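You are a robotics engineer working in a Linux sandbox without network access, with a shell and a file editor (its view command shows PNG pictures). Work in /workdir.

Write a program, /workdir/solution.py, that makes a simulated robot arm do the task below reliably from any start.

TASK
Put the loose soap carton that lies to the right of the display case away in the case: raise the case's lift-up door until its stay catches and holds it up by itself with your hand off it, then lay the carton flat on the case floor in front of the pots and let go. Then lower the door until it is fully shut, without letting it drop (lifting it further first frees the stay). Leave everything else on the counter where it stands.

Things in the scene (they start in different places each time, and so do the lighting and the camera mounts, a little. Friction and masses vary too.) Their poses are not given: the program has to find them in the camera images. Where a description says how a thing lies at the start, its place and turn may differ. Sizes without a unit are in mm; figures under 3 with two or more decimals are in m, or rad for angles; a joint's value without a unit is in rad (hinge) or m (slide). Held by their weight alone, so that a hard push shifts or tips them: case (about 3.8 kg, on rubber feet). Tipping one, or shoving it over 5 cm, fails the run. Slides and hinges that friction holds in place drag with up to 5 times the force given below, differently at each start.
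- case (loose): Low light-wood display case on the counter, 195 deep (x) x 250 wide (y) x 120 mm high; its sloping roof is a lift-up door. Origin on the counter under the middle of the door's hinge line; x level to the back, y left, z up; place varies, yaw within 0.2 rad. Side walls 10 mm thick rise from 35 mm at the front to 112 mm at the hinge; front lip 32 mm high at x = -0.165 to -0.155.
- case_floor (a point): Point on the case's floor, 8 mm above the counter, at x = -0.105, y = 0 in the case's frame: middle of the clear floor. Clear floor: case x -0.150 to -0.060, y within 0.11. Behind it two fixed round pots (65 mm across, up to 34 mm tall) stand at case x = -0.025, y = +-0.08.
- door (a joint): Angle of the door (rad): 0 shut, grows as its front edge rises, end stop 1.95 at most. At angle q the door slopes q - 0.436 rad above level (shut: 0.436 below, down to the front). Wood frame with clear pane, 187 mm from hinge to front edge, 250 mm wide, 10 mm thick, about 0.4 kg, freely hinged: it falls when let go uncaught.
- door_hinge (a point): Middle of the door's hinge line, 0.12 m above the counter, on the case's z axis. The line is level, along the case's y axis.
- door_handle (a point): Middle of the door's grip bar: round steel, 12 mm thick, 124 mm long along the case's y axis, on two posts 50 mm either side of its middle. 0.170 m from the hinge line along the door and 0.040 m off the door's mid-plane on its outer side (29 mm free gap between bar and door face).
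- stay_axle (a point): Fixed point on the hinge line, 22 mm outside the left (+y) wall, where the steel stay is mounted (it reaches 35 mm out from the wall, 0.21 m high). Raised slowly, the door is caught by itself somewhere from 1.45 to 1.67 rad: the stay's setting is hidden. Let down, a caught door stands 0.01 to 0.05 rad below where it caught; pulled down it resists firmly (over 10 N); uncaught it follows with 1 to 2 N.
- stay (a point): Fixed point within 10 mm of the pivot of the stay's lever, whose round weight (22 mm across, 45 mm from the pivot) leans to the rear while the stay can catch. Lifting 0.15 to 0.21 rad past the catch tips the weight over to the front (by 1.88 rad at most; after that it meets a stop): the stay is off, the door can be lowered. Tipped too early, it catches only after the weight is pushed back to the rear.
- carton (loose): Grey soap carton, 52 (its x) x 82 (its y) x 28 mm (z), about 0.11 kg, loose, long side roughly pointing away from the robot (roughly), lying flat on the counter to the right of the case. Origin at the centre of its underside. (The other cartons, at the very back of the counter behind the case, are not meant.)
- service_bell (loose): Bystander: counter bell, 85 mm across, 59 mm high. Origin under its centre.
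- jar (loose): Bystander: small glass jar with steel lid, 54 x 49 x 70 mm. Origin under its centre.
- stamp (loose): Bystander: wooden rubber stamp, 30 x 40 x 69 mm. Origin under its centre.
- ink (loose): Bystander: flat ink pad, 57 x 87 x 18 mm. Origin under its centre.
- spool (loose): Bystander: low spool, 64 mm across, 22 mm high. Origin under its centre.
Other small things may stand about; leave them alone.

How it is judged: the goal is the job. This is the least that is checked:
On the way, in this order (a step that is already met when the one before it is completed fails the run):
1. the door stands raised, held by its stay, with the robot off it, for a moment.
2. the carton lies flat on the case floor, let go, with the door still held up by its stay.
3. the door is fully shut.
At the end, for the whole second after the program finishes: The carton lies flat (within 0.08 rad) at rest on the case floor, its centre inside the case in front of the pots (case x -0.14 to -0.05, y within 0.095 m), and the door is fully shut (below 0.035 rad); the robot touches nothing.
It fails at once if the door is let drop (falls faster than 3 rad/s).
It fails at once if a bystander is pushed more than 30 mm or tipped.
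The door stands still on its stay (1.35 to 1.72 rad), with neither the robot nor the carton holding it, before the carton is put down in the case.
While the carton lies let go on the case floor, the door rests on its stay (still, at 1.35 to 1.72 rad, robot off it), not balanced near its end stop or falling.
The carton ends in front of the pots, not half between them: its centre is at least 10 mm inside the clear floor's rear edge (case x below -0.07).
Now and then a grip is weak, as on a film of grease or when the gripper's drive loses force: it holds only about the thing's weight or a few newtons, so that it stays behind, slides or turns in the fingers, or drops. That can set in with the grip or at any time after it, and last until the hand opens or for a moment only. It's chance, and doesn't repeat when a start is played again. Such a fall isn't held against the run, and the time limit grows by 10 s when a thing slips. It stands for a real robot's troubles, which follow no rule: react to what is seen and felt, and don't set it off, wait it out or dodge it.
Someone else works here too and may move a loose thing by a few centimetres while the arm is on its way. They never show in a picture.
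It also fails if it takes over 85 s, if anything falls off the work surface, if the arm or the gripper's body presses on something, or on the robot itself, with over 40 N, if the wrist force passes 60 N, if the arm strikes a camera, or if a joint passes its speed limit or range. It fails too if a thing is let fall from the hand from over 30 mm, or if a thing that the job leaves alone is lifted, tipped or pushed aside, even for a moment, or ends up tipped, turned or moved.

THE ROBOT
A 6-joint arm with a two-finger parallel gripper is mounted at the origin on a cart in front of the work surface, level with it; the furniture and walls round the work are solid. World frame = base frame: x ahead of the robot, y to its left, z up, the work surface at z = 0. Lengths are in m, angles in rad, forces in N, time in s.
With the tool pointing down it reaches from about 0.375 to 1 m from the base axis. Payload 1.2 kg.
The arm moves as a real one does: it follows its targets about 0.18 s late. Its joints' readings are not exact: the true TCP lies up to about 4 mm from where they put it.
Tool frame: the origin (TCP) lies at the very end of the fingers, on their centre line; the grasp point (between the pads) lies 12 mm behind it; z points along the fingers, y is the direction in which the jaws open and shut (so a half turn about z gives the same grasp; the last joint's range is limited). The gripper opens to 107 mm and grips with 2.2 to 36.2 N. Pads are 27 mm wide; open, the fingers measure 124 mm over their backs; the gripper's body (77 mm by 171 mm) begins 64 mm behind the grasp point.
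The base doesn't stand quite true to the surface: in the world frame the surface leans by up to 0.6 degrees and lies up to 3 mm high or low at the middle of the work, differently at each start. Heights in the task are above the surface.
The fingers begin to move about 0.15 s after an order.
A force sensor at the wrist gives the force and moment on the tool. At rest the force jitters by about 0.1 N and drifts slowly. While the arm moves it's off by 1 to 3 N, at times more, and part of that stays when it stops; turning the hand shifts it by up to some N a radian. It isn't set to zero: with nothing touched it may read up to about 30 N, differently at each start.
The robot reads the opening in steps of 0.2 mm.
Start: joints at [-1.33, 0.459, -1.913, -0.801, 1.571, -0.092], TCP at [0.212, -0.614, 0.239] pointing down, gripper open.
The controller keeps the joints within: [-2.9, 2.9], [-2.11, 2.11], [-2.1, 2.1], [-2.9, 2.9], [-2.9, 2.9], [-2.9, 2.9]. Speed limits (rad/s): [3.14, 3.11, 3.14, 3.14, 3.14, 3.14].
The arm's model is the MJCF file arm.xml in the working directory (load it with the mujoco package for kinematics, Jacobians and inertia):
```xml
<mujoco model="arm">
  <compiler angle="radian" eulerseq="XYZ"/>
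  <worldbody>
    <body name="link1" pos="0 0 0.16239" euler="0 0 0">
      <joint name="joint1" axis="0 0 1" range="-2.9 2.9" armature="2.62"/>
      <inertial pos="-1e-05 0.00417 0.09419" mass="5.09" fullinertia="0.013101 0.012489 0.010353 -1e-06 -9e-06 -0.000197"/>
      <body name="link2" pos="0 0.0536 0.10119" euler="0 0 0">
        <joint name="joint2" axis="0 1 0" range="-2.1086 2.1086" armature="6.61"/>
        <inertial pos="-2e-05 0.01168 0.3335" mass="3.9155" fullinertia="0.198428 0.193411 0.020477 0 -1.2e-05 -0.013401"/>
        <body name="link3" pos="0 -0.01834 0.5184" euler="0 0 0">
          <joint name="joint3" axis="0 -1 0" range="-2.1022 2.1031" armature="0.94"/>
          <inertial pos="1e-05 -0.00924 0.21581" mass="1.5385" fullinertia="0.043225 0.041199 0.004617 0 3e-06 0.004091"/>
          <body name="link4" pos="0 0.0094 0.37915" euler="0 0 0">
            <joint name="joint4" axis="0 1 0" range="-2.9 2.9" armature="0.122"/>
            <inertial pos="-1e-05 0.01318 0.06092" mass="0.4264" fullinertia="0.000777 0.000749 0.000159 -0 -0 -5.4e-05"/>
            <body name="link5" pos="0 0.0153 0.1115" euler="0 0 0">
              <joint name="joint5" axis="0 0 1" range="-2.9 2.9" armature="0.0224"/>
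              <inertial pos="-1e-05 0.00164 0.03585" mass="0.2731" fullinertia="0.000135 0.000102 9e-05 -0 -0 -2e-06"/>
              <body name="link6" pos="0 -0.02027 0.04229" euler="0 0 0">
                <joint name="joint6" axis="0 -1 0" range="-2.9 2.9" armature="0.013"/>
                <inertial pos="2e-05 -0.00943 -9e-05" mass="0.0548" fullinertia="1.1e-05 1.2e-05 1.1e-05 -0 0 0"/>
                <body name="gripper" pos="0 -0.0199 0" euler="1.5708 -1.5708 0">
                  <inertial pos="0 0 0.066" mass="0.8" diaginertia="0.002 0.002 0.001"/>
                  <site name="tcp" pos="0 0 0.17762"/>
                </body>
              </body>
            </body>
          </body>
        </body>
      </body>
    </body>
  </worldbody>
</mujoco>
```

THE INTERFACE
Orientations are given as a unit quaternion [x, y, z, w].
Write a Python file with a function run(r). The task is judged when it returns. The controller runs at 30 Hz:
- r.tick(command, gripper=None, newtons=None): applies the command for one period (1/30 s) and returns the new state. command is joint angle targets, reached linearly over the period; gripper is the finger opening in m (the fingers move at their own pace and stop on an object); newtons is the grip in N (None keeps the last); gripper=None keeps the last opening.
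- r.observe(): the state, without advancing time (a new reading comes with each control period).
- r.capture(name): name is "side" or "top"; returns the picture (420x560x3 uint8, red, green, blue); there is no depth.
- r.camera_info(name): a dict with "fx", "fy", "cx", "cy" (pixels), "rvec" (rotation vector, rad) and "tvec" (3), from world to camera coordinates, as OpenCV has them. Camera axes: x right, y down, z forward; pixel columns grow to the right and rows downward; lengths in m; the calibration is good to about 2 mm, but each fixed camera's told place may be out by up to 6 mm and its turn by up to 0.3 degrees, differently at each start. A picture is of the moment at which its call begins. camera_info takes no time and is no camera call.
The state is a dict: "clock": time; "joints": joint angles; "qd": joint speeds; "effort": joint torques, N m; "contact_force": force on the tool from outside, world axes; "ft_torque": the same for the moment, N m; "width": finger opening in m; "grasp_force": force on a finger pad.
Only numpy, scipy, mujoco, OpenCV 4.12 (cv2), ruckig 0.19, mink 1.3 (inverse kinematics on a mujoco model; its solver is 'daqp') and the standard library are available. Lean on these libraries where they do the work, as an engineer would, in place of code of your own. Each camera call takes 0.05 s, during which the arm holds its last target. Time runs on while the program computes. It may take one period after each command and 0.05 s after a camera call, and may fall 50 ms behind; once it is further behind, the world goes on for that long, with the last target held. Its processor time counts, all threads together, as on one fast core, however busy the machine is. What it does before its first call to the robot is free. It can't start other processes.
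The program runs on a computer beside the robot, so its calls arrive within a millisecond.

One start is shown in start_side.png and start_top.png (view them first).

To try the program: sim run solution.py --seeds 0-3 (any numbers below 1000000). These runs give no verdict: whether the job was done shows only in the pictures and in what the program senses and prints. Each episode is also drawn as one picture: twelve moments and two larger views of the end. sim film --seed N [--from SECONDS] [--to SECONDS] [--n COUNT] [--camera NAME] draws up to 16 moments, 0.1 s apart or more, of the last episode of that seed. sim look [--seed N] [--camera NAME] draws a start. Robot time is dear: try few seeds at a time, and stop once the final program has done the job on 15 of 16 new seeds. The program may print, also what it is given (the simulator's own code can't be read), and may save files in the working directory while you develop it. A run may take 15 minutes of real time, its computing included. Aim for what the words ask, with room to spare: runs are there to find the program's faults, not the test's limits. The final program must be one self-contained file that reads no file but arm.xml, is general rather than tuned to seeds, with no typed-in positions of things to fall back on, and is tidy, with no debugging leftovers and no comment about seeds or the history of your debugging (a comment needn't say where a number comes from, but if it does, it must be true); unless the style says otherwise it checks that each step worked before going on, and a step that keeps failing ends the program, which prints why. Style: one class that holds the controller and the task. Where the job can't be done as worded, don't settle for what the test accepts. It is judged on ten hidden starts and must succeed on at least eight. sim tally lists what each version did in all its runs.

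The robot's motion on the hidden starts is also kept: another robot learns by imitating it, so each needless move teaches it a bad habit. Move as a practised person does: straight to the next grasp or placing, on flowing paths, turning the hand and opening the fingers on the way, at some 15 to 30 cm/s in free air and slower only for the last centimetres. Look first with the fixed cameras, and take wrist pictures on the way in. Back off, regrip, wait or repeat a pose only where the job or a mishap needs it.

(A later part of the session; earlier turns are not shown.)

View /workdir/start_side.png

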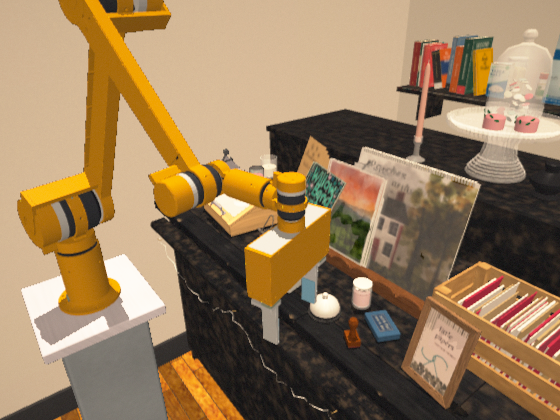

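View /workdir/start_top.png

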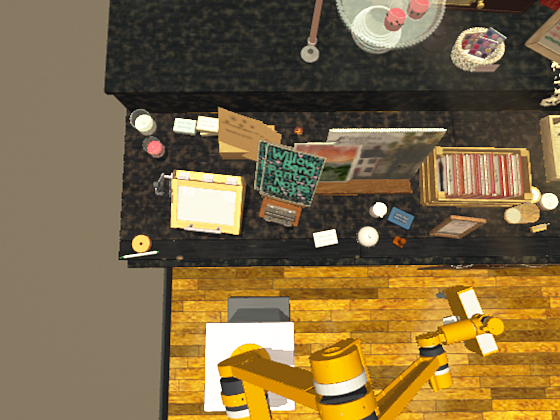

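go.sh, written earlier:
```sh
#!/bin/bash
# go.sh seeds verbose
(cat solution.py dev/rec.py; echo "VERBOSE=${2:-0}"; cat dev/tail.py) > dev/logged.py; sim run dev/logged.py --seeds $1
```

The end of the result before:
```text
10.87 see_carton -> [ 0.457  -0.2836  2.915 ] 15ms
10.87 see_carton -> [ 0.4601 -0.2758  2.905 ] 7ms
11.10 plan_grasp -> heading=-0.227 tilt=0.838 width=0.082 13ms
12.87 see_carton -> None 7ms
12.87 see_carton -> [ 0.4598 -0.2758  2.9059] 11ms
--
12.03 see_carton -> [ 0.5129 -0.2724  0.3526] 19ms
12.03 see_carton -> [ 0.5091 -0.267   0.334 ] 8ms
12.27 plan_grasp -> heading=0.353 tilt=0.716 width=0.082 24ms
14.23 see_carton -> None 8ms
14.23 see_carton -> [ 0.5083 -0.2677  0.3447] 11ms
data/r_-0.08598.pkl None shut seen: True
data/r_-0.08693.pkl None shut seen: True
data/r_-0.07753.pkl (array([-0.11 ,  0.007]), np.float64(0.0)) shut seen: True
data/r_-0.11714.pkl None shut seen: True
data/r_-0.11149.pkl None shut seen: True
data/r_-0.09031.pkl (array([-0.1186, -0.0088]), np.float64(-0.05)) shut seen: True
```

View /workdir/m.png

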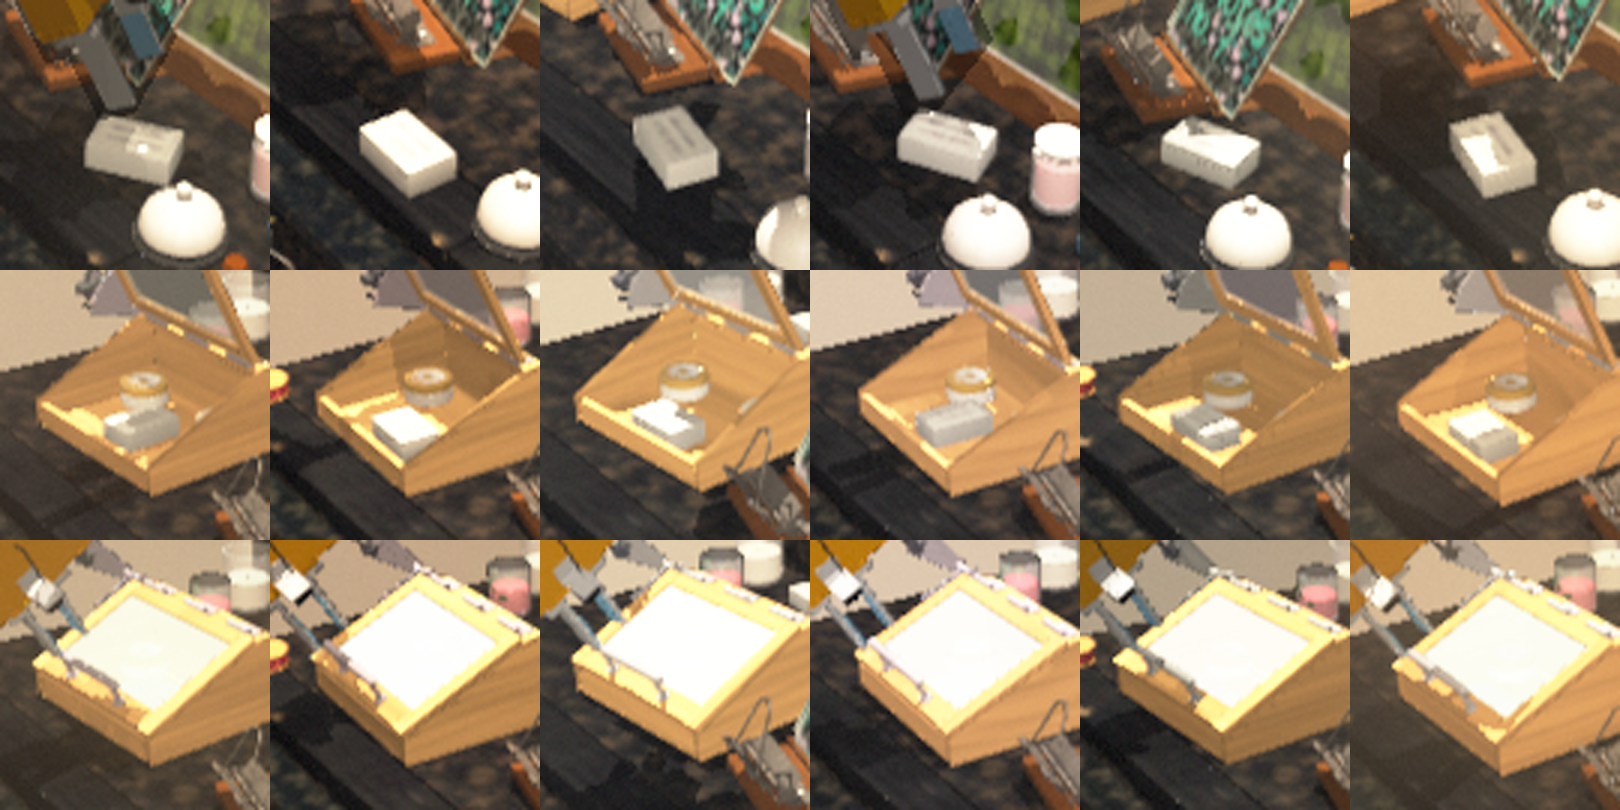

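```bash
cd /workdir; cat > /tmp/e.py <<'E'
from ed import *
method('look_at_carton','''
    def look_at_carton(self):
        """The carton near its last place, from the side or else from above; None if neither shows it."""
        yaws = self.carton[2] + np.arange(-.6, .61, .2)
        for name, offset in (("side", self.side_offset), ("top", 0)):
            pose = self.see_carton(self.snap(name), self.carton - offset, .06, yaws)
            if pose is not None:
                return pose + offset
        return None
''')
method('search_case_floor','''
    def search_case_floor(self, view, offset):
        """Look for the carton on the case's floor, by its greyness against the wood."""
        case = self.case - offset

        def on_floor(places):
            return (abs(self.to_local(case, places)[..., :2] - (-.095, 0)) < (.04, .095)).all(-1)

        free = view.free.copy()
        lip = CUBE * (.005, .125, .016) + (-.16, 0, .016)
        wall = [(x, y, z) for y in (-.125, -.115) for x, top in ((-.165, .035), (0, .112)) for z in (0, top)]
        for corners in (lip, wall):
            self.fill_hull(free, self.project(view.camera, self.to_world(case, corners)), 0)
        grey = (255 * self.pale(view.image.astype(np.float32))).astype(np.uint8)
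        view = SimpleNamespace(camera=view.camera, image=cv2.merge([grey] * 3), free=free)
        pose = self.see_carton(view, self.to_world(case, -.095 * X), .11, np.arange(0, np.pi, .2), on_floor, FLOOR_HEIGHT)
        return None if pose is None else pose + offset
''')
sub("cv2.fillConvexPoly(free, cv2.convexHull(self.project(camera, corners).round().astype(np.int32)), 0)","self.fill_hull(free, self.project(camera, corners), 0)")
sub("cv2.fillConvexPoly(inside, cv2.convexHull((hull + half).round().astype(np.int32)), 1)","self.fill_hull(inside, hull + half, 1)")
sub('''    def snap(self''','''    @staticmethod
    def fill_hull(mask, pixels, value):
        cv2.fillConvexPoly(mask, cv2.convexHull(pixels.round().astype(np.int32)), value)

    def snap(self''')
sub('''self.search_case_floor(view)
                if seen is not None:
                    x, y, _ = self.to_local(self.case, (*(seen + offset)[:2], 0))''','''self.search_case_floor(view, offset)
                if seen is not None:
                    x, y, _ = self.to_local(self.case, (*seen[:2], 0))''')
sub("                    return seen + offset\n","                    return seen\n")
E
PYTHONPATH=dev python /tmp/e.py; sed -i 's/search_case_floor(v)/search_case_floor(v,T.side_offset)/; s/(seen+T.side_offset)/seen/' dev/chk.py; python dev/chk.py 9
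cat > dev/b.py <<'E'
from chk import *
o=[]
for f in sorted(glob.glob('data/r_*'),key=os.path.getmtime)[-6:]:
    D,T,view=replay(f);S=[i for i,p in enumerate(D['pics']) if p[0]=='side'];v=view(S[-2]);keep=[]
    fe=T.fit_edges
    def spy(v,p,e):
        px,n,s,fo=T.find_edges(v,p,e,2);im=cv2.resize(cv2.cvtColor((v.image[...,0]*.7+60*v.free).astype('u1'),8),None,fx=5,fy=5,interpolation=0)
        for u,a,b,m in zip(px,s,fo,T.project(v.camera,T.to_world(p,e[:,:3]))): cv2.circle(im,((m+.5)*5).astype(int),1,(255,0,0),-1);a and cv2.circle(im,((u+.5)*5).astype(int),2,(0,255,0) if b else (0,0,255),-1)
        u=(px.mean(0)*5).astype(int);o.append(im[u[1]-140:u[1]+140,u[0]-140:u[0]+140]);print(s.sum(),fo.sum());return fe(v,p,e)
    T.fit_edges=spy;T.search_case_floor(v,T.side_offset)
cv2.imwrite('o.png',np.hstack(o))
E
python dev/b.py
```

View /workdir/o.png

```text
data/r_-0.08383.pkl (array([-0.1128,  0.002 ]), np.float64(0.01)) shut seen: True
data/r_-0.08953.pkl (array([-0.123 , -0.0101]), np.float64(0.03)) shut seen: True
data/r_-0.08777.pkl (array([-0.1152,  0.0316]), np.float64(-0.05)) shut seen: True
data/r_-0.08598.pkl None shut seen: True
data/r_-0.08693.pkl (array([-0.1075, -0.0101]), np.float64(0.08)) shut seen: True
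data/r_-0.07753.pkl (array([-0.112 ,  0.0067]), np.float64(-0.01)) shut seen: True
data/r_-0.11714.pkl None shut seen: True
data/r_-0.11149.pkl (array([-0.1085,  0.0038]), np.float64(-0.11)) shut seen: True
data/r_-0.09031.pkl (array([-0.118 , -0.0076]), np.float64(-0.09)) shut seen: True
42 42
25 25
34 32
40 39
33 33
27 27
```

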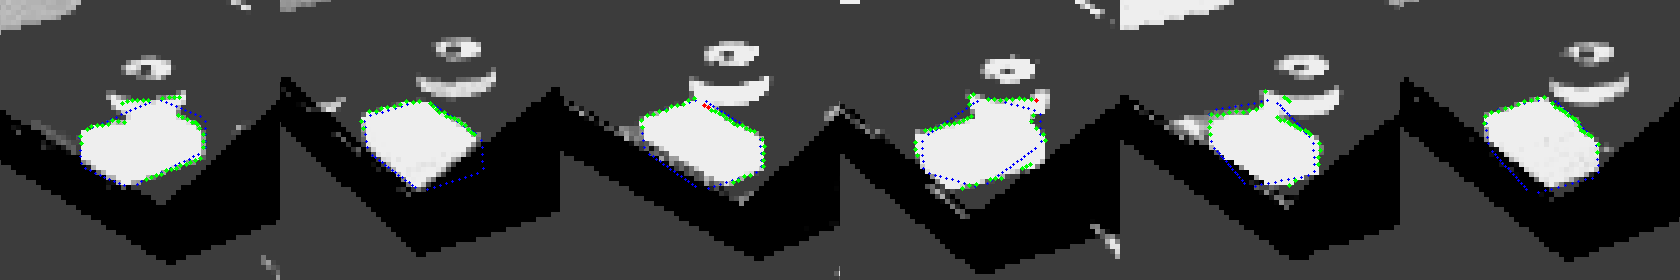

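```bash
cd /workdir; cat > /tmp/e.py <<'E'
from ed import *
sub('''        for corners in (lip, wall):
''','''        pots = [[(POT_X + POT_RADIUS * np.cos(a), y + POT_RADIUS * np.sin(a), z) for a in np.arange(0, 6.2, .5)
                 for z in (FLOOR_HEIGHT, POT_TOP)] for y in POT_YS]
        for corners in (lip, wall, *pots):
''')
sub("POT_X, POT_YS, POT_RADIUS = -0.025, (-0.08, 0.08), 0.0325","POT_X, POT_YS, POT_RADIUS, POT_TOP = -0.025, (-0.08, 0.08), 0.0325, 0.042")
sub("POT_RADIUS * np.cos(a), .042)","POT_RADIUS * np.cos(a), POT_TOP)")
s=open('dev/tail.py').read()
s=s.replace("    try: T.run()","""    inj=dict(t0=None,done=False);rt=r.tick
    if INJECT:
        f0=getattr(T,INJECT[0])
        def hook(*a,**k):
            if inj['t0'] is None: inj['t0']=T.state['clock']+INJECT[1];inj['w']=T.state['width']+.008
            return f0(*a,**k)
        setattr(T,INJECT[0],hook)
        def tick(q,g=None,n=None):
            t=T.state['clock']
            if inj['t0'] and t>=inj['t0'] and not inj['done']:
                if t<inj['t0']+.3: g=inj['w']
                else: inj['done']=True;g=0.0
            return rt(q,g,n)
        r.tick=tick
    try: T.run()""")
open('dev/tail.py','w').write(s)
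E
PYTHONPATH=dev python /tmp/e.py; python dev/chk.py 9; sed -i 's/echo "VERBOSE=${2:-0}"/echo "VERBOSE=${2:-0};INJECT=${3:-None}"/' dev/go.sh
dev/go.sh 9 0 "('carry',0.0)"; dev/go.sh 10 0 "('carry',1.3)"; dev/go.sh 11 0 "('raise_onto_stay',0.0)"
```

```text
data/r_-0.08383.pkl (array([-0.1106,  0.0023]), np.float64(-0.05)) shut seen: True
data/r_-0.08953.pkl (array([-0.1194, -0.0095]), np.float64(-0.09)) shut seen: True
data/r_-0.08777.pkl (array([-0.1143,  0.0322]), np.float64(-0.05)) shut seen: True
data/r_-0.08598.pkl (array([-0.0968, -0.0024]), np.float64(1.58)) shut seen: True
data/r_-0.08693.pkl (array([-0.1068, -0.0096]), np.float64(0.06)) shut seen: True
data/r_-0.07753.pkl (array([-0.1101,  0.0074]), np.float64(-0.05)) shut seen: True
data/r_-0.11714.pkl (array([-0.094 ,  0.0007]), np.float64(1.55)) shut seen: True
data/r_-0.11149.pkl (array([-0.1077,  0.004 ]), np.float64(-0.11)) shut seen: True
data/r_-0.09031.pkl (array([-0.1175, -0.0075]), np.float64(-0.11)) shut seen: True
seed 9: ran (37.4 s)
  peaks (forces smoothed over 0.04 s; joint_speed as a share of its limit): {'wrist_N': 9.01, 'joint_speed': 0.48}; upsets: ['case was moved 22 mm at 4.8 s']
  printed:
    Done: the carton is in the case and the door is shut.
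    saved data/r_-0.08331.pkl
    5.15 travel -> moved p=[0.4924 0.1281 0.0884]
    13.63 swing -> blocked a=1.632 give=-4.0
    13.90 plan_grasp -> heading=0.664 tilt=0.838 width=0.082 24ms
    17.93 plan_place -> centre=[-0.117  0.     0.   ] turn=0 tilt=0.838 8ms
    19.07 travel -> dropped p=[ 0.4347 -0.213   0.0726]
    19.93 see_carton -> None 20ms
    19.93 see_carton -> None 11ms
    19.93 find_carton_again -> None 132ms
    19.93 plan_grasp -> heading=-0.966 tilt=0.838 width=0.052 15ms
    22.53 plan_place -> centre=[-0.102  0.     0.   ] turn=0 tilt=0.838 3ms
    34.87 swing -> blocked a=0.010 give=-0.1
seed 9 drawn, picture: /workdir/pics/film_26_9.png
1 run
seed 10: ran (33.22 s)
  peaks (forces smoothed over 0.04 s; joint_speed as a share of its limit): {'wrist_N': 10.39, 'joint_speed': 0.48}
  printed:
    Done: the carton is in the case and the door is shut.
    saved data/r_-0.10007.pkl
    9.57 swing -> blocked a=1.531 give=-4.0
    9.83 plan_grasp -> heading=-0.482 tilt=0.838 width=0.082 3ms
    12.98 travel -> moved p=[ 0.5242 -0.3444  0.11  ]
    12.98 plan_grasp -> heading=-0.572 tilt=0.838 width=0.082 3ms
    14.40 plan_place -> centre=[-0.117  0.     0.   ] turn=0 tilt=0.838 6ms
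    15.50 travel -> dropped p=[ 0.479  -0.3127  0.0683]
    16.40 find_carton_again -> None 51ms
    16.40 plan_grasp -> heading=-0.561 tilt=0.838 width=0.082 3ms
    18.15 plan_place -> centre=[-0.117  0.     0.   ] turn=0 tilt=0.838 4ms
    30.68 swing -> blocked a=0.009 give=2.4
seed 10 drawn, picture: /workdir/pics/film_27_10.png
1 run
seed 11: ran (9.17 s)
  peaks (forces smoothed over 0.04 s; joint_speed as a share of its limit): {'wrist_N': 36.32, 'joint_speed': 0.48}
  printed:
    Stopped: the door binds in the hand.
    saved data/r_-0.09809.pkl
seed 11 drawn, picture: /workdir/pics/film_28_11.png
1 run
```

```bash
cd /workdir; sed -n '/blocked/,/plan_place/p' data/l_-0.10007.txt | head -14; cat data/l_-0.09809.txt; python dev/plot.py data/r_-0.09809.pkl 5 8
```

View /workdir/m.png

```text
9.57 swing -> blocked a=1.531 give=-4.0
9.60 see_carton -> [ 0.5214 -0.3442  2.6597] 19ms
9.60 see_carton -> [ 0.5227 -0.3337  2.6221] 7ms
9.83 plan_grasp -> heading=-0.482 tilt=0.838 width=0.082 3ms
12.00 see_carton -> [ 0.5228 -0.3338  2.6195] 16ms
12.98 see_carton -> [ 0.5248 -0.3353  2.5318] 16ms
12.98 travel -> moved p=[ 0.5242 -0.3444  0.11  ]
12.98 plan_grasp -> heading=-0.572 tilt=0.838 width=0.082 3ms
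14.37 travel -> done p=[ 0.5234 -0.3458  0.0249]
14.40 plan_place -> centre=[-0.117  0.     0.   ] turn=0 tilt=0.838 6ms
30.68 swing -> blocked a=0.009 give=2.4
31.68 travel -> done p=[0.4285 0.1905 0.1365]
0.00 see_shut_case -> [0.6324 0.1998 0.0229] 51ms
0.00 see_carton -> [ 0.4901 -0.2969  0.1438] 39ms
3.62 see_shut_case -> [0.6322 0.1994 0.0211] 19ms
4.47 see_shut_case -> [0.6322 0.2002 0.0255] 15ms
5.15 see_shut_case -> [0.6322 0.2004 0.0262] 16ms
5.33 travel -> done p=[0.462  0.1958 0.083 ]
5.87 grip_bar -> True w=0.0116 off=[-0.0003 -0.      0.    ]
```

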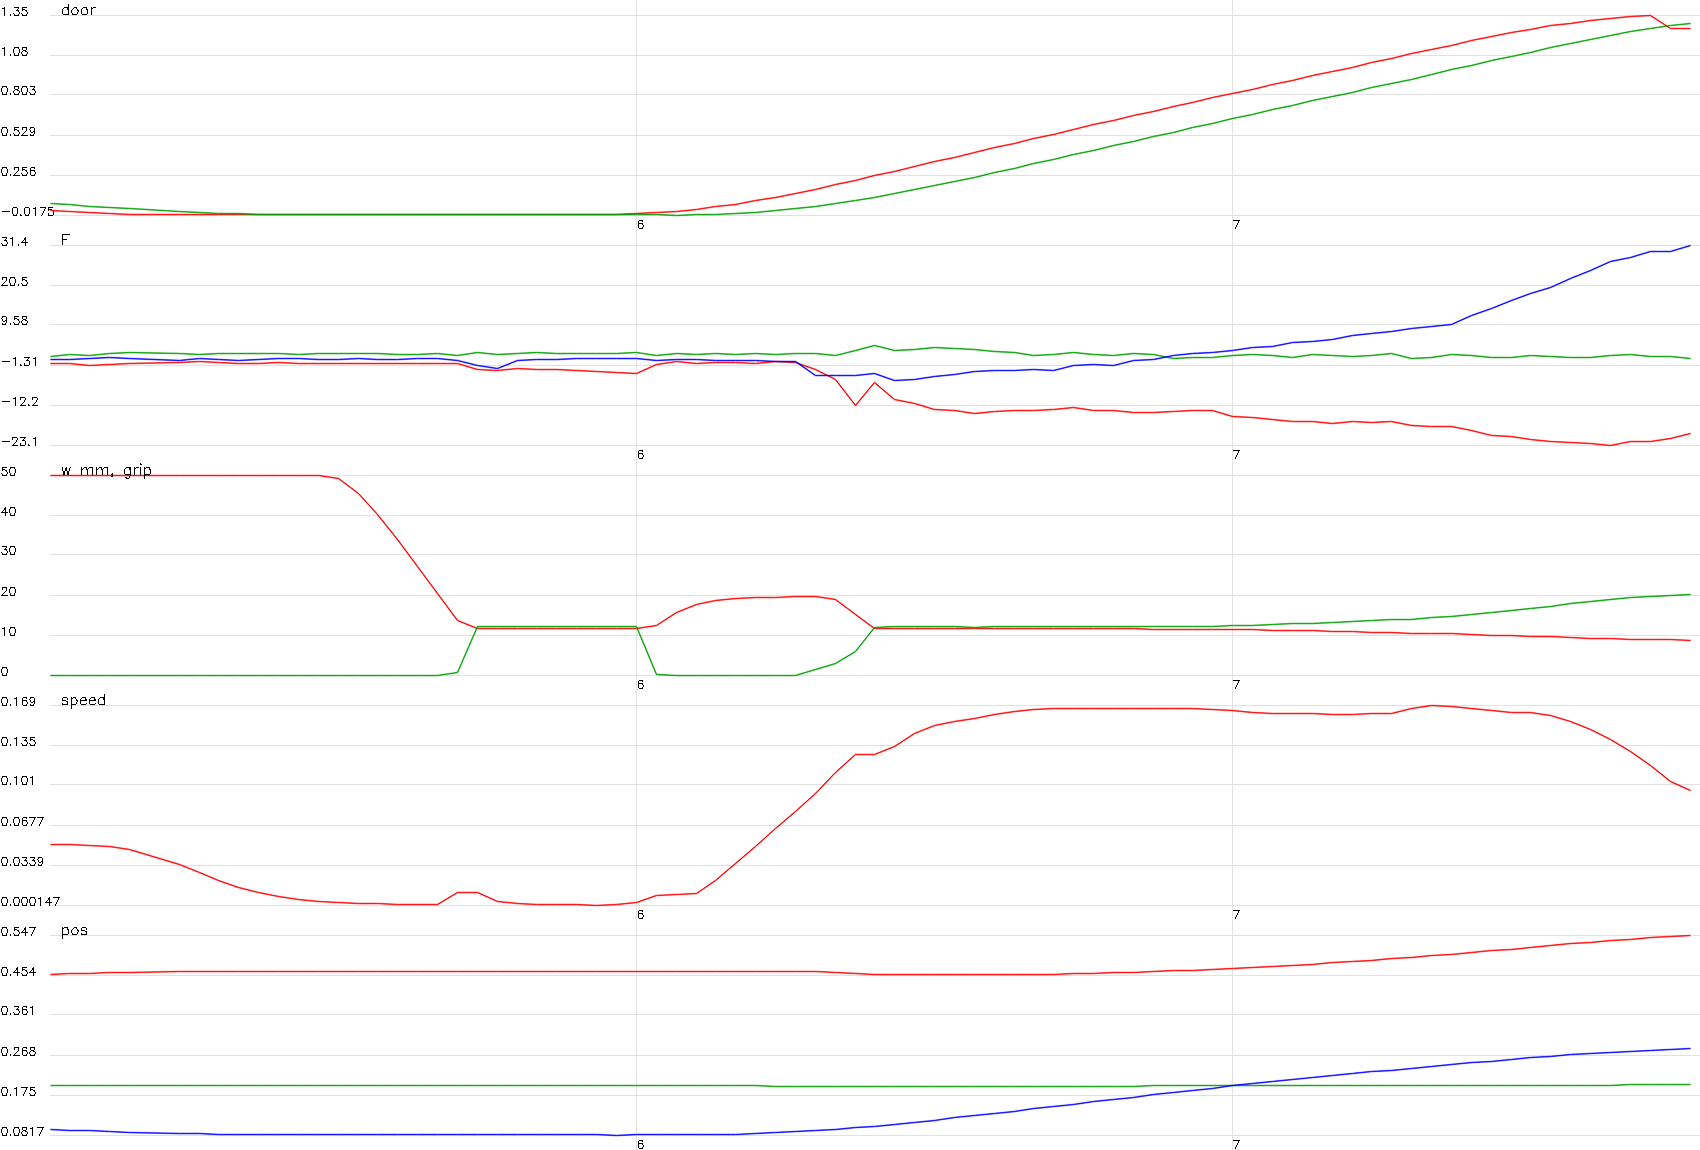

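```bash
cd /workdir; python - <<'E'
import sys;sys.path.insert(0,'dev')
from chk import *
from plot import load
for f,tt in (('-0.07753',4.7),('-0.09031',4.7),('-0.08331',4.8),('-0.08777',3.4)):
    D=load(f'data/r_{f}.pkl');_,T2,_=replay(f'data/r_{f}.pkl');T2.r.i=0;T2.survey();bar=T2.to_world(T2.case,T2.door_point(*BAR))
    for t in (tt-.05,tt+.05):
        i=np.argmin(abs(D['t']-t));print(f,t,np.linalg.norm(D['P'][i]-bar).round(4),np.linalg.norm(D['C'][i]-bar).round(4),end=' | ')
    print([l for l in D['lines'][2:8] if 'see' in l])
E
```

```text
-0.07753 4.65 0.0326 0.019 | -0.07753 4.75 0.0245 0.0138 | ['3.62 see_shut_case -> [0.6574 0.1434 0.0915] 15ms', '4.43 see_shut_case -> [0.6575 0.143  0.0934] 15ms', '5.12 see_shut_case -> [0.6742 0.1339 0.0956] 15ms']
-0.09031 4.65 0.0248 0.0137 | -0.09031 4.75 0.0182 0.0087 | ['3.52 see_shut_case -> [ 0.6271  0.1324 -0.0074] 23ms', '4.33 see_shut_case -> [ 0.6273  0.1321 -0.0047] 16ms', '5.02 see_shut_case -> [ 0.636   0.1456 -0.0049] 15ms']
-0.08331 4.75 0.0268 0.0152 | -0.08331 4.85 0.0198 0.0103 | ['3.65 see_shut_case -> [0.6641 0.1467 0.1087] 15ms', '4.47 see_shut_case -> [0.6638 0.147  0.1091] 26ms', '5.15 see_shut_case -> [0.6451 0.1367 0.1106] 19ms']
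-0.08777 3.35 0.2286 0.1949 | -0.08777 3.4499999999999997 0.2159 0.1789 | ['3.25 see_shut_case -> [0.624  0.1442 0.0309] 28ms', '4.03 see_shut_case -> [0.6107 0.1655 0.0308] 21ms']
```

```bash
cd /workdir; cat > /tmp/e.py <<'E'
from ed import *
sub('''        Returns "done", "lost", or "blocked" once the force against the motion has grown by `resistance`.
        The stay prising weak jaws apart counts as blocked too.
''','''        Returns "done"; "lost"; "slid" if the rising door's bar has slid to the fingertips; or "blocked" once the
        force against the motion has grown by `resistance`, or the stay prises weak jaws apart.
''')
sub('''            if abs(strain) > 35:
                self.halt()
                raise Failure("the door binds in the hand")
''','''            if abs(strain) > 40:
                self.halt()
                raise Failure("the door binds in the hand")
''')
sub('''            if prised or sign * (start - lift) > resistance:
''','''            slid = sign > 0 and felt < LOWEST_REST - .15 and (strain > 19 or self.state["width"] < BAR_WIDTH - .002)
            if slid or prised or sign * (start - lift) > resistance:
''')
sub('''                return "blocked"
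        return "done"''','''                return "slid" if slid else "blocked"
        return "done"''')
method('raise_onto_stay','''
    def set_door_down(self, v_start=0.0):
        """Lower the held door until it rests on the case, the last bit in a light grip. False if it slips out."""
        outcome = self.swing(.12, .9, 16, v_start=v_start, v_end=.3) if self.angle > .3 else "done"
        if outcome == "done" and self.angle > .05:
            outcome = self.swing(.025, .3, 16, v_start=self.door_speed(), v_end=.15, newtons=LIGHT_GRIP)
        if outcome == "blocked":
            raise Failure("something keeps the door from shutting")
        return outcome == "done" and self.swing(-.03, .15, 5, v_start=self.door_speed(), newtons=LIGHT_GRIP) != "lost"

    def raise_onto_stay(self):
        """Lift the held door in steps, feeling for the stay after each. False if the grip on the bar fails."""
        outcome = self.swing(LOWEST_REST - .05, .9, 14, v_end=.35)
        lowest = LOWEST_REST - .045
        for top in CATCH_TRIES:
            if outcome == "done":
                outcome = self.swing(top, .35, 8)
            if outcome != "done":
                break
            outcome = self.swing(lowest, .2, 4.5)
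            if outcome == "blocked":
                self.rest_angle, self.lifted_to = self.angle, top
                return True
            lowest = top - .09
        if outcome != "lost":
            self.set_door_down()
        if outcome == "done":
            raise Failure("the stay does not catch the door")
        return False
''')
s=open('solution.py').read()
s=s.replace("def set_door_down(self, v_start=0.0)","def set_door_down(self)").replace(", v_start=v_start, v_end=.3)",", v_end=.3)").replace(", v_start=self.door_speed()","")
open('solution.py','w').write(s)
sub("def swing(self, target, speed, resistance, v_start=0.0, v_end=0.0):","def swing(self, target, speed, resistance, v_end=0.0, newtons=None):")
sub("angles = self.ramp(self.angle, target, speed, 2.5, sign * v_start, sign * v_end)","angles = self.ramp(self.angle, target, speed, 2.5, self.door_speed, sign * v_end)\n        self.door_speed = 0.0")
sub("self.tick(self.bar_joints(angle))\n            felt","self.tick(self.bar_joints(angle), 0.0, newtons)\n            felt")
sub('''"slid" if slid else "blocked"
''','''"slid" if slid else "blocked"
        self.door_speed = sign * v_end
''')
sub("        self.rest_angle = self.lifted_to = None\n","        self.door_speed = 0.0                       # its rate, handed from one swing to the next\n        self.rest_angle = self.lifted_to = None\n")
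method('lower_door','''
    def lower_door(self):
        """Lift the held door off its stay and lower it onto the case. False if the bar slips out."""
        top = min(self.rest_angle + .28, self.lifted_to + .23, HIGHEST_LIFT)
        for extra in (0, .03, .06):
            if self.swing(top + extra, .45, 6) == "lost":
                return False
            outcome = self.swing(self.rest_angle + .05, .45, 6, v_end=.25)
            if outcome == "done":
                outcome = self.swing(self.rest_angle - .08, .25, 5, v_end=.25)
            if outcome != "blocked":
                return outcome == "done" and self.set_door_down()
        raise Failure("the stay does not come off")
''')
method('open_door','''
    def open_door(self):
        for _ in range(ATTEMPTS):
            felt_before = self.case_offset
            if self.reach_shut_bar() and self.grip_bar(0.0):
                if self.update_case(self.look_at_shut_case(), .005):      # moved while the jaws were shutting
                    self.case, self.case_offset = self.case - self.case_offset + felt_before, felt_before
                elif self.raise_onto_stay():
                    return
            self.back_off_bar()
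            seen = self.look_at_shut_case()
            if seen is None:
                raise Failure("the bar was lost and the door is not seen shut")
            self.update_case(seen, 0)
        raise Failure("the door's bar keeps escaping the grip")
''')
sub("(seen - self.carton) * (1, 1, .05)) < .004","(seen - self.carton) * (1, 1, .03)) < .0055")
sub("        self.clutter = np.vstack(layers)","        self.clutter = np.unique((np.vstack([self.clutter, *layers]) / .003).round(), axis=0) * .003")
sub('''"""Points that may lie inside things around the carton: the cones behind all that is not dark counter."""''','''"""Add to the clutter points: the cones of sight behind all that is not dark counter, at assumed heights."""''')
sub("max(point[2], .11)]","max(point[2], .125)]")
method('carry','''
    def carry(self, grasp):
        """Take the held carton to just above its place. False if it slips out on the way."""
        looks = [.27]
        for _ in range(ATTEMPTS):
            outcome = self.travel(self.way_to_case(grasp), arrive=.04, through=True, holding=grasp.width, looks=looks,
                                  look=lambda: self.update_case(self.see_open_case(self.snap("top")), .008))
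            if outcome in ("done", "dropped"):
                return outcome == "done"
            if outcome == "bumped":
                point, rot = self.fk(self.q)
                if np.linalg.norm((point - self.pivot_point(grasp, grasp.place, 0)) * (1, 1, .3)) < .018:
                    return True
                self.travel([self.ik(point + .025 * Z, rot)])
                self.update_case(self.see_open_case(self.snap("top")), .005)
            grasp.place = self.plan_place(grasp)
        raise Failure("the hand keeps striking something while it carries the carton")
''')
sub('''        point, rot, unloaded = *self.fk(self.q), self.force[2]
''','''        point, rot, unloaded = *self.fk(self.q), self.unloaded
''')
sub('''            recent = recent[-12:] + [self.force]
''','''            recent = recent[-12:] + [self.force]
            self.unloaded = recent[0][2]
''')
sub('''        self.free_force = self.force

''','''        self.free_force = self.force                # force reading just before the bar was gripped
        self.unloaded = self.force[2]               # upward force reading a moment before a path's end

''')
E
PYTHONPATH=dev python /tmp/e.py; cat > dev/b.py <<'E'
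from chk import *
from plot import load
import re
for f in sorted(glob.glob('data/r_*'),key=os.path.getmtime):
    D=load(f);t,F=D['t'],D['F'];ts=[(float(l.split()[0]),l) for l in D['lines'] if re.search('travel|swing|grip_bar|creep',l)]
    d=np.r_[np.zeros(12),np.linalg.norm(F[12:]-F[:-12],axis=1)];prev=0;o=[];z=[]
    for a,l in ts:
        k=(t>prev+.9)&(t<=a)
        if 'travel' in l and k.any(): o.append(round(d[k].max(),1))
        prev=a
    _,T,view=replay(f);S=[i for i,p in enumerate(D['pics']) if p[0]=='side'];m=None
    L=[l for l in D['lines'] if 'lay ->' in l]
    if L:
        pose=np.array(L[-1].split('[')[1].split(']')[0].split(),float);v=view(S[-2])
        face=np.array(list(itertools.product(np.linspace(-.018,.018,5),np.linspace(-.03,.03,7),[.036])))
        u,w=T.project(v.camera,T.to_world(pose-T.side_offset,face)).round().astype(int).T;px=v.image[w,u].astype('f4');m=T.pale(px).mean().round(2),np.percentile(px[:,2]/px[:,0],20).round(2),np.percentile(px[:,2],20)
    print(f,np.array(o),m,[l.split('p=')[1] for l in D['lines'] if 'creep' in l])
T=make(1);T.rest_angle=1.4
for c in ([.62,.125,-.2],[.65,.22,.2],[.62,.125,0]):
  T.case=np.array(c);g=T.plan_grasp();p=T.plan_place(g);pt=T.pivot_point(g,p,0);h=c[2]+p.turn;T.q=T.ik(pt,T.hand(h,p.tilt));o=np.vstack(list(vars(T.case_outline()).values())+[T.clutter]);T.step*=0
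  for vp in (np.r_[pt[:2],.125],np.array([.43,pt[1]-.2,.2]),None):
    P=T.timed_path([T.lean(vp,h,p.tilt)] if vp is not None else T.way_to_raised_bar()[:-2],.1,0,False);T.q=P[-1];print(round(min((T.fk(q),T.gap(WRIST+HAND[:2]+(HAND[2:] if vp is not None else ()),o))[1] for q in P),3),end=' ')
  print()
E
python dev/b.py
```

```text
data/r_-0.08383.pkl [4.6 3.7 3.7 4.1 2.2] None ['[0.5318 0.1224 0.0443]']
data/r_-0.08953.pkl [4.4 4.3 3.  3.  1.8] (np.float32(0.93), np.float32(0.77), np.float32(139.8)) ['[0.5311 0.1932 0.0304]']
data/r_-0.08777.pkl [3.  1.  3.2 3.1 3.4 2.4] (np.float32(0.95), np.float32(0.9), np.float32(224.0)) ['[0.4887 0.2019 0.0334]', '[0.4899 0.2018 0.0327]']
data/r_-0.08598.pkl [4.6 3.  3.8 3.3 1.5] (np.float32(0.98), np.float32(0.78), np.float32(141.8)) ['[0.5553 0.1843 0.0417]', '[0.5661 0.1851 0.0329]']
data/r_-0.08693.pkl [3.7 3.5 3.5 3.5 1.5] (np.float32(1.0), np.float32(0.98), np.float32(250.0)) ['[0.5068 0.1553 0.034 ]']
data/r_-0.07753.pkl [3.4 2.2 3.4 3.1 2.9 1.2] (np.float32(1.0), np.float32(0.94), np.float32(237.0)) ['[0.5561 0.1227 0.0332]']
data/r_-0.11714.pkl [4.3 2.8 3.  3.6 0.8] (np.float32(1.0), np.float32(0.86), np.float32(182.8)) ['[0.5333 0.1376 0.0418]', '[0.5431 0.1369 0.0337]']
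data/r_-0.11149.pkl [3.9 3.2 3.1 3.3 2. ] (np.float32(1.0), np.float32(0.83), np.float32(148.0)) ['[0.5046 0.1723 0.034 ]', '[0.5058 0.1726 0.0338]']
data/r_-0.09031.pkl [4.3 3.4 2.9 3.2 1.5] (np.float32(0.97), np.float32(0.85), np.float32(213.40001)) ['[0.5175 0.1462 0.0291]']
data/r_-0.08331.pkl [3.3 1.5 3.4 1.8 2.1 2.3 3.  1.6] (np.float32(0.9), np.float32(0.8), np.float32(175.0)) ['[0.5329 0.1242 0.0282]']
data/r_-0.10007.pkl [3.6 3.6 1.2 2.6 1.6 2.8 2.8 1.6] (np.float32(1.0), np.float32(0.87), np.float32(219.0)) ['[0.5093 0.2008 0.0322]']
data/r_-0.09809.pkl [4.] None []
0.007 0.021 0.05 
0.01 0.05 0.05 
0.012 0.039 0.05
```

```bash
cd /workdir; dev/go.sh 11 0 "('raise_onto_stay',0.0)"; dev/go.sh 12 0 "('carry',2.55)"; dev/go.sh 13 0 "('carry',1.55)";
```

```text
seed 11: ran (38.21 s, 0.17 s of it while the program computed)
  peaks (forces smoothed over 0.04 s; joint_speed as a share of its limit): {'wrist_N': 23.77, 'joint_speed': 0.48}
  printed:
    Done: the carton is in the case and the door is shut.
    saved data/r_-0.09809.pkl
    8.82 swing -> lost a=0.228 give=-4.0
    18.61 swing -> blocked a=1.593 give=-4.0
    18.88 plan_grasp -> heading=0.143 tilt=0.838 width=0.082 14ms
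    22.98 plan_place -> centre=[-0.117  0.     0.   ] turn=0 tilt=0.838 2ms
    35.61 swing -> blocked a=0.005 give=0.2
seed 11 drawn, picture: /workdir/pics/film_29_11.png
1 run
seed 12: ran (31.05 s, 0.18 s of it while the program computed)
  peaks (forces smoothed over 0.04 s; joint_speed as a share of its limit): {'wrist_N': 19.37, 'joint_speed': 0.48}
  printed:
    Done: the carton is in the case and the door is shut.
    saved data/r_-0.11427.pkl
    10.11 swing -> blocked a=1.442 give=-4.0
    10.38 plan_grasp -> heading=-1.032 tilt=0.593 width=0.052 11ms
    14.51 plan_place -> centre=[-0.088  0.     0.   ] turn=0 tilt=1.048 171ms
    18.38 lay -> None 11ms
    18.52 travel -> bumped p=[0.506  0.1951 0.0538]
    18.78 see_carton -> None 12ms
    18.78 see_carton -> None 12ms
    18.78 see_carton -> None 11ms
    18.78 see_carton -> None 12ms
    20.58 see_carton -> None 59ms
    28.52 swing -> blocked a=0.017 give=0.0
seed 12 drawn, picture: /workdir/pics/film_30_12.png
1 run
seed 13: ran (33.88 s)
  peaks (forces smoothed over 0.04 s; joint_speed as a share of its limit): {'wrist_N': 10.56, 'joint_speed': 0.48}; upsets: ['case was moved 32 mm at 3.4 s']
  printed:
    Done: the carton is in the case and the door is shut.
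    saved data/r_-0.07516.pkl
    3.48 travel -> moved p=[0.4693 0.0344 0.1865]
    9.48 swing -> blocked a=1.477 give=-4.0
    9.75 plan_grasp -> heading=0.213 tilt=0.838 width=0.082 21ms
    13.92 plan_place -> centre=[-0.115  0.     0.   ] turn=0 tilt=0.978 94ms
    16.60 travel -> dropped p=[0.4752 0.0807 0.1017]
    17.40 find_carton_again -> None 74ms
    17.40 plan_grasp -> heading=0.123 tilt=0.496 width=0.082 3ms
    19.52 plan_place -> centre=[-0.104  0.     0.   ] turn=0 tilt=1.021 184ms
    31.35 swing -> blocked a=0.025 give=0.1
seed 13 drawn, picture: /workdir/pics/film_31_13.png
1 run
```

```bash
cd /workdir; sed -n '/grip_bar/,+8p' data/l_-0.09809.txt | head -9; sed -n '/plan_place/,$p' data/l_-0.11427.txt | head -18; python dev/plot.py data/r_-0.11427.pkl 16 19.5; cp m.png o.png; cat > dev/b.py <<'E'
from chk import *
rows=[]
for f in ('data/r_-0.11427.pkl','data/r_-0.07516.pkl'):
    D,T,view=replay(f);I=[i for i,p in enumerate(D['pics']) if 16.5<p[1]['clock']<24][:5];o=[crop(view(i),T,T.to_world(T.case,(-.12,0,.05)),55,3) for i in I]
    rows.append(np.hstack(o+[0*o[0]]*(5-len(o))))
cv2.imwrite('m.png',np.vstack(rows))
E
python dev/b.py
```

View /workdir/m.png

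View /workdir/o.png

```text
5.97 grip_bar -> True w=0.0116 off=[-0.0002 -0.      0.    ]
5.97 see_shut_case -> [0.6322 0.2004 0.0266] 19ms
7.53 swing -> slid a=0.929 give=-4.0
8.82 swing -> lost a=0.228 give=-4.0
9.89 travel -> done p=[0.4267 0.1957 0.1702]
10.03 see_shut_case -> [0.641  0.2001 0.0227] 11ms
10.11 see_shut_case -> [0.641  0.2001 0.0226] 15ms
10.72 see_shut_case -> [0.641  0.2001 0.0226] 18ms
11.41 see_shut_case -> [0.6409 0.2004 0.0246] 19ms
14.51 plan_place -> centre=[-0.088  0.     0.   ] turn=0 tilt=1.048 171ms
16.33 see_open_case -> [ 0.619   0.1884 -0.0667] 8ms
17.92 travel -> done p=[0.5061 0.1945 0.0727]
18.38 creep -> None p=[0.5062 0.195  0.0533]
18.38 lay -> None 11ms
18.52 travel -> bumped p=[0.506  0.1951 0.0538]
18.78 see_carton -> None 12ms
18.78 see_carton -> None 12ms
18.78 see_carton -> None 11ms
18.78 see_carton -> None 12ms
20.32 travel -> done p=[ 0.4361 -0.0014  0.1948]
20.58 see_carton -> None 59ms
20.58 see_carton -> [0.5227 0.2237 0.8847] 19ms
20.58 find_carton_again -> [0.5227 0.2237 0.8847] 230ms
23.43 travel -> done p=[0.5629 0.1913 0.285 ]
23.43 carton_in_case -> True 11ms
23.85 grip_bar -> True w=0.0116 off=[-0.0018  0.0001  0.    ]
24.92 swing -> done a=1.722 give=-0.1
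```

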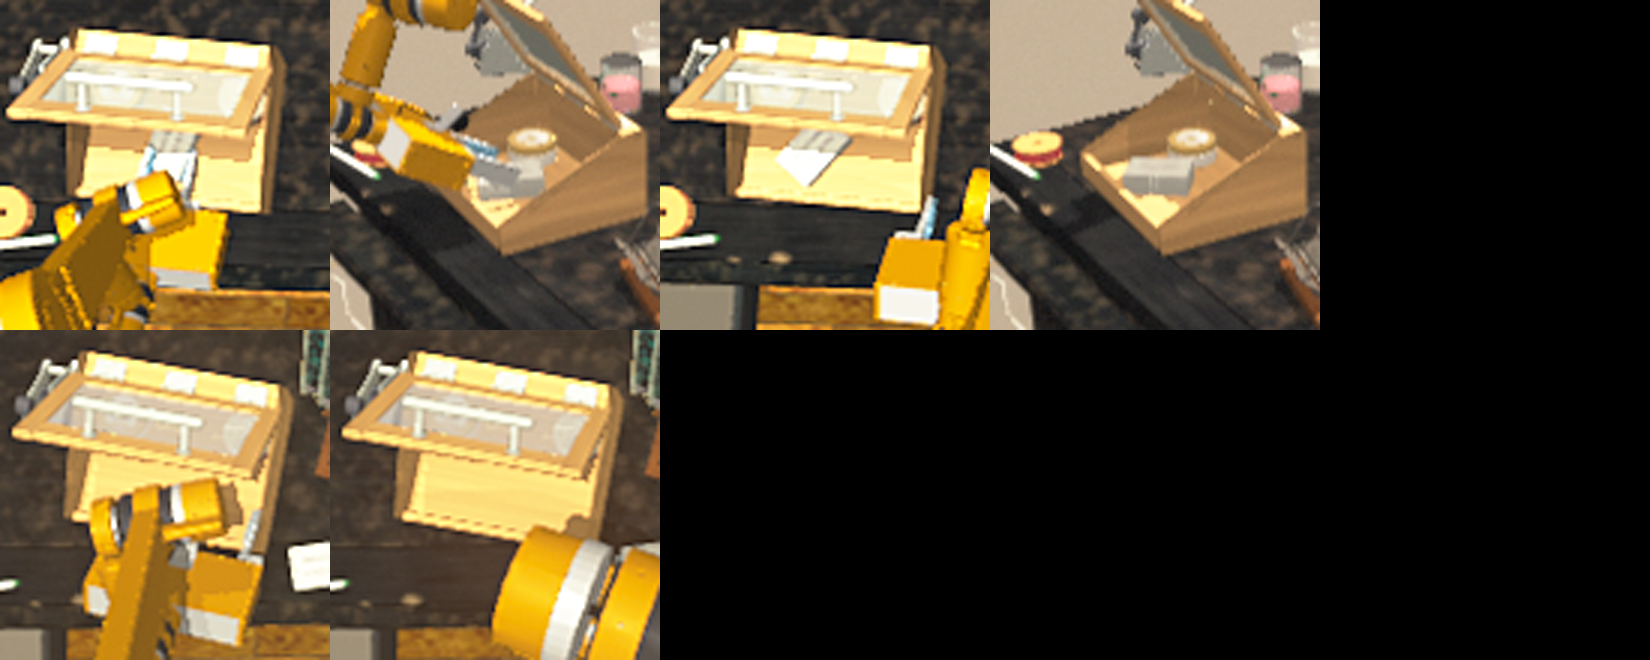

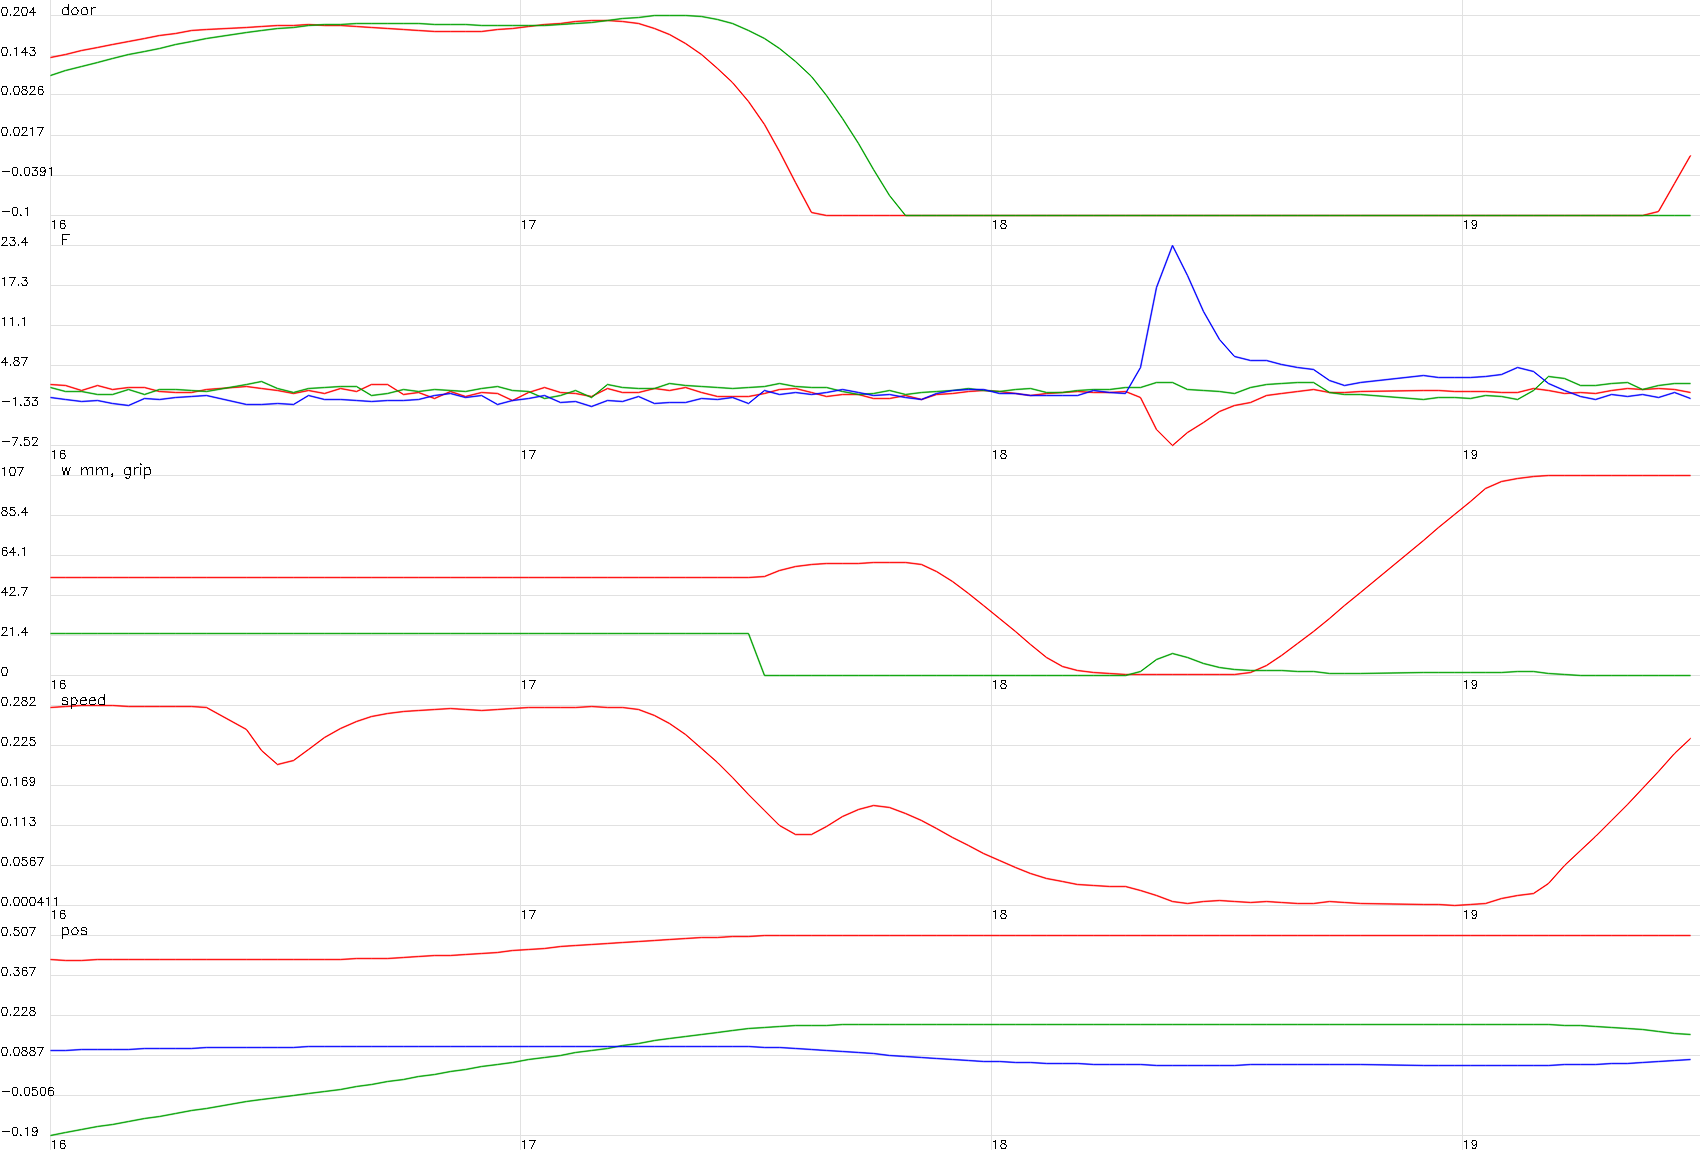

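```bash
cd /workdir; cat > /tmp/e.py <<'E'
from ed import *
method('creep','''
    def creep(self, points, rot, limit, holding):
        """Step through close points until the upward force reaches `limit` or the held thing slips out."""
        for point in points:
            self.tick(self.ik(point, rot))
            if self.force[2] > limit or self.slipped_out(holding):
                self.halt()
                break
        self.step = np.zeros(6)
''')
sub("rot, unloaded + 2.5)","rot, self.unloaded + 2.5, grasp.width)")
sub("rot, unloaded + 20)","rot, self.unloaded + 20, grasp.width)")
sub("point, rot, unloaded = *self.fk(self.q), self.unloaded","point, rot = self.fk(self.q)")
sub('''        recent = [self.force]
        for q, point in zip(joints, points):''','''        recent, unloading = [self.force], 0 if self.step.any() else 10     # ticks in which an old contact may let go
        for i, (q, point) in enumerate(zip(joints, points)):''')
sub("recent = recent[-12:] + [self.force]","recent = (recent[-12:] if i >= unloading else []) + [self.force]")
sub("arrive=.15, width=MAX_OPENING)\n            self.wait(.25)","arrive=.15, width=MAX_OPENING, after=.015)\n            self.wait(.25, MAX_OPENING)")
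sub('''v_end=.35)
        lowest''','''v_end=.35)
        if outcome == "slid" and self.angle > .6:       # the bar rests on the lower finger: ease it back in
            self.wait(.3, BAR_WIDTH + .007)
            self.wait(.25, 0.0)
            outcome = self.swing(LOWEST_REST - .05, .9, 14, v_end=.35)
        lowest''')
E
PYTHONPATH=dev python /tmp/e.py; cat > dev/b.py <<'E'
from chk import *
for f in sorted(glob.glob('data/r_*'),key=os.path.getmtime):
    D,T,view=replay(f);S=[i for i,p in enumerate(D['pics']) if p[0]=='side']
    if len(S)<3: continue
    i0=S[0]-2;view(i0);a=T.look_at_shut_case();T.case=a;b=T.see_open_case(view(S[0]-1));view(-2);c=T.look_at_shut_case()
    L=[l for l in D['lines'] if 'see_open' in l and '[' in l];d=np.array(L[0].split('[')[1].split(']')[0].split(),float)
    print(f,'at bar',None if b is None else (b-a)*1e3,'carry',(d-a)*1e3,'end',None if c is None else (c-a)*1e3)
E
python dev/b.py;  dev/go.sh 11 0 "('raise_onto_stay',0.0)"; sed -n '/grip_bar/,+8p' data/l_-0.09809.txt | head -9
```

```text
data/r_-0.08383.pkl at bar [-0.8946 -0.4708 -1.0898] carry [-2.3066  0.3582 -2.7937] end [ 0.002  -0.6426  6.4509]
data/r_-0.08953.pkl at bar [0.1376 1.2729 6.4917] carry [0.1129 1.5759 5.7857] end [0.0274 0.3892 7.8245]
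data/r_-0.08777.pkl at bar [ 0.105   0.7422 -2.9797] carry [-0.4208  1.7815  1.3795] end [ 0.6756 -0.0372  2.4434]
data/r_-0.08598.pkl at bar [ 0.9755 -0.0148 -6.7576] carry [ 0.5836  0.4247 -4.3002] end [ 0.0308 -0.1742 -1.4175]
data/r_-0.08693.pkl at bar [-1.0368  1.9705  5.4912] carry [-1.0526  2.4954  7.0629] end [-0.019  -0.0606 -0.6033]
data/r_-0.07753.pkl at bar [  1.1607   0.005  -19.396 ] carry [ 0.0094  2.2521 -4.8145] end [-0.0641 -0.0612 -0.5155]
data/r_-0.11714.pkl at bar [  2.077    6.6785 -42.7081] carry [-0.7258  1.1169 -6.6162] end [-0.0002 -0.1176 -0.4105]
data/r_-0.11149.pkl at bar [  0.3811   1.8371 -20.9118] carry [-0.6314  4.579  -1.8391] end [ 0.0413  0.0216 -0.135 ]
data/r_-0.09031.pkl at bar [ 0.0156 -0.5464 -3.7084] carry [-0.4048  1.3018  0.8458] end [ 0.1434 -0.5268 -1.3796]
data/r_-0.08331.pkl at bar [-0.0495 12.3335 -5.9468] carry [-0.0133  2.7178  1.5171] end [-0.2044 -0.3623 -2.6319]
data/r_-0.10007.pkl at bar [-0.6547  1.1506 -1.0863] carry [-0.8691  1.6055  2.3172] end [ 0.0278 -0.0724 -0.41  ]
data/r_-0.09809.pkl at bar [ 0.6118 -0.8541 -8.1155] carry [ 0.3397  0.2527 -5.1891] end [ 0.074  -0.3154 -2.1523]
data/r_-0.11427.pkl at bar [-0.2849 -0.553  -8.9773] carry [-0.7111  0.627  -4.0479] end [ 0.0541 -0.1593 -0.8591]
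data/r_-0.07516.pkl at bar [-2.1573  0.2034 -2.0197] carry [-2.4671  1.0369  0.1507] end [ 0.0292 -0.1453 -0.6677]
seed 11: ran (37.03 s, 0.07 s of it while the program computed)
  peaks (forces smoothed over 0.04 s; joint_speed as a share of its limit): {'wrist_N': 25.66, 'joint_speed': 0.48}
  printed:
    Done: the carton is in the case and the door is shut.
    saved data/r_-0.09809.pkl
    13.28 swing -> blocked a=1.636 give=-4.0
    13.55 plan_grasp -> heading=0.142 tilt=0.838 width=0.082 19ms
    17.65 plan_place -> centre=[-0.117  0.     0.   ] turn=0 tilt=0.838 8ms
    18.75 travel -> dropped p=[ 0.4617 -0.2764  0.0715]
    19.68 find_carton_again -> None 56ms
    19.68 plan_grasp -> heading=0.128 tilt=0.838 width=0.082 15ms
    21.37 plan_place -> centre=[-0.117  0.     0.   ] turn=0 tilt=0.838 6ms
    23.10 travel -> moved p=[ 0.4499 -0.1091  0.0823]
    23.10 plan_place -> centre=[-0.117  0.     0.   ] turn=0 tilt=0.838 3ms
    34.50 swing -> blocked a=0.000 give=-0.8
seed 11 drawn, picture: /workdir/pics/film_32_11.png
1 run
5.93 grip_bar -> True w=0.0116 off=[-0.0002 -0.      0.    ]
5.93 see_shut_case -> [0.6322 0.2004 0.0266] 24ms
7.52 swing -> slid a=0.960 give=-4.0
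8.88 swing -> done a=1.350 give=-4.0
9.78 swing -> done a=1.560 give=-4.0
11.18 swing -> done a=1.355 give=-4.0
12.58 swing -> done a=1.690 give=-4.0
13.28 swing -> blocked a=1.636 give=-4.0
13.32 see_carton -> [ 0.4901 -0.2969  0.1424] 15ms
```

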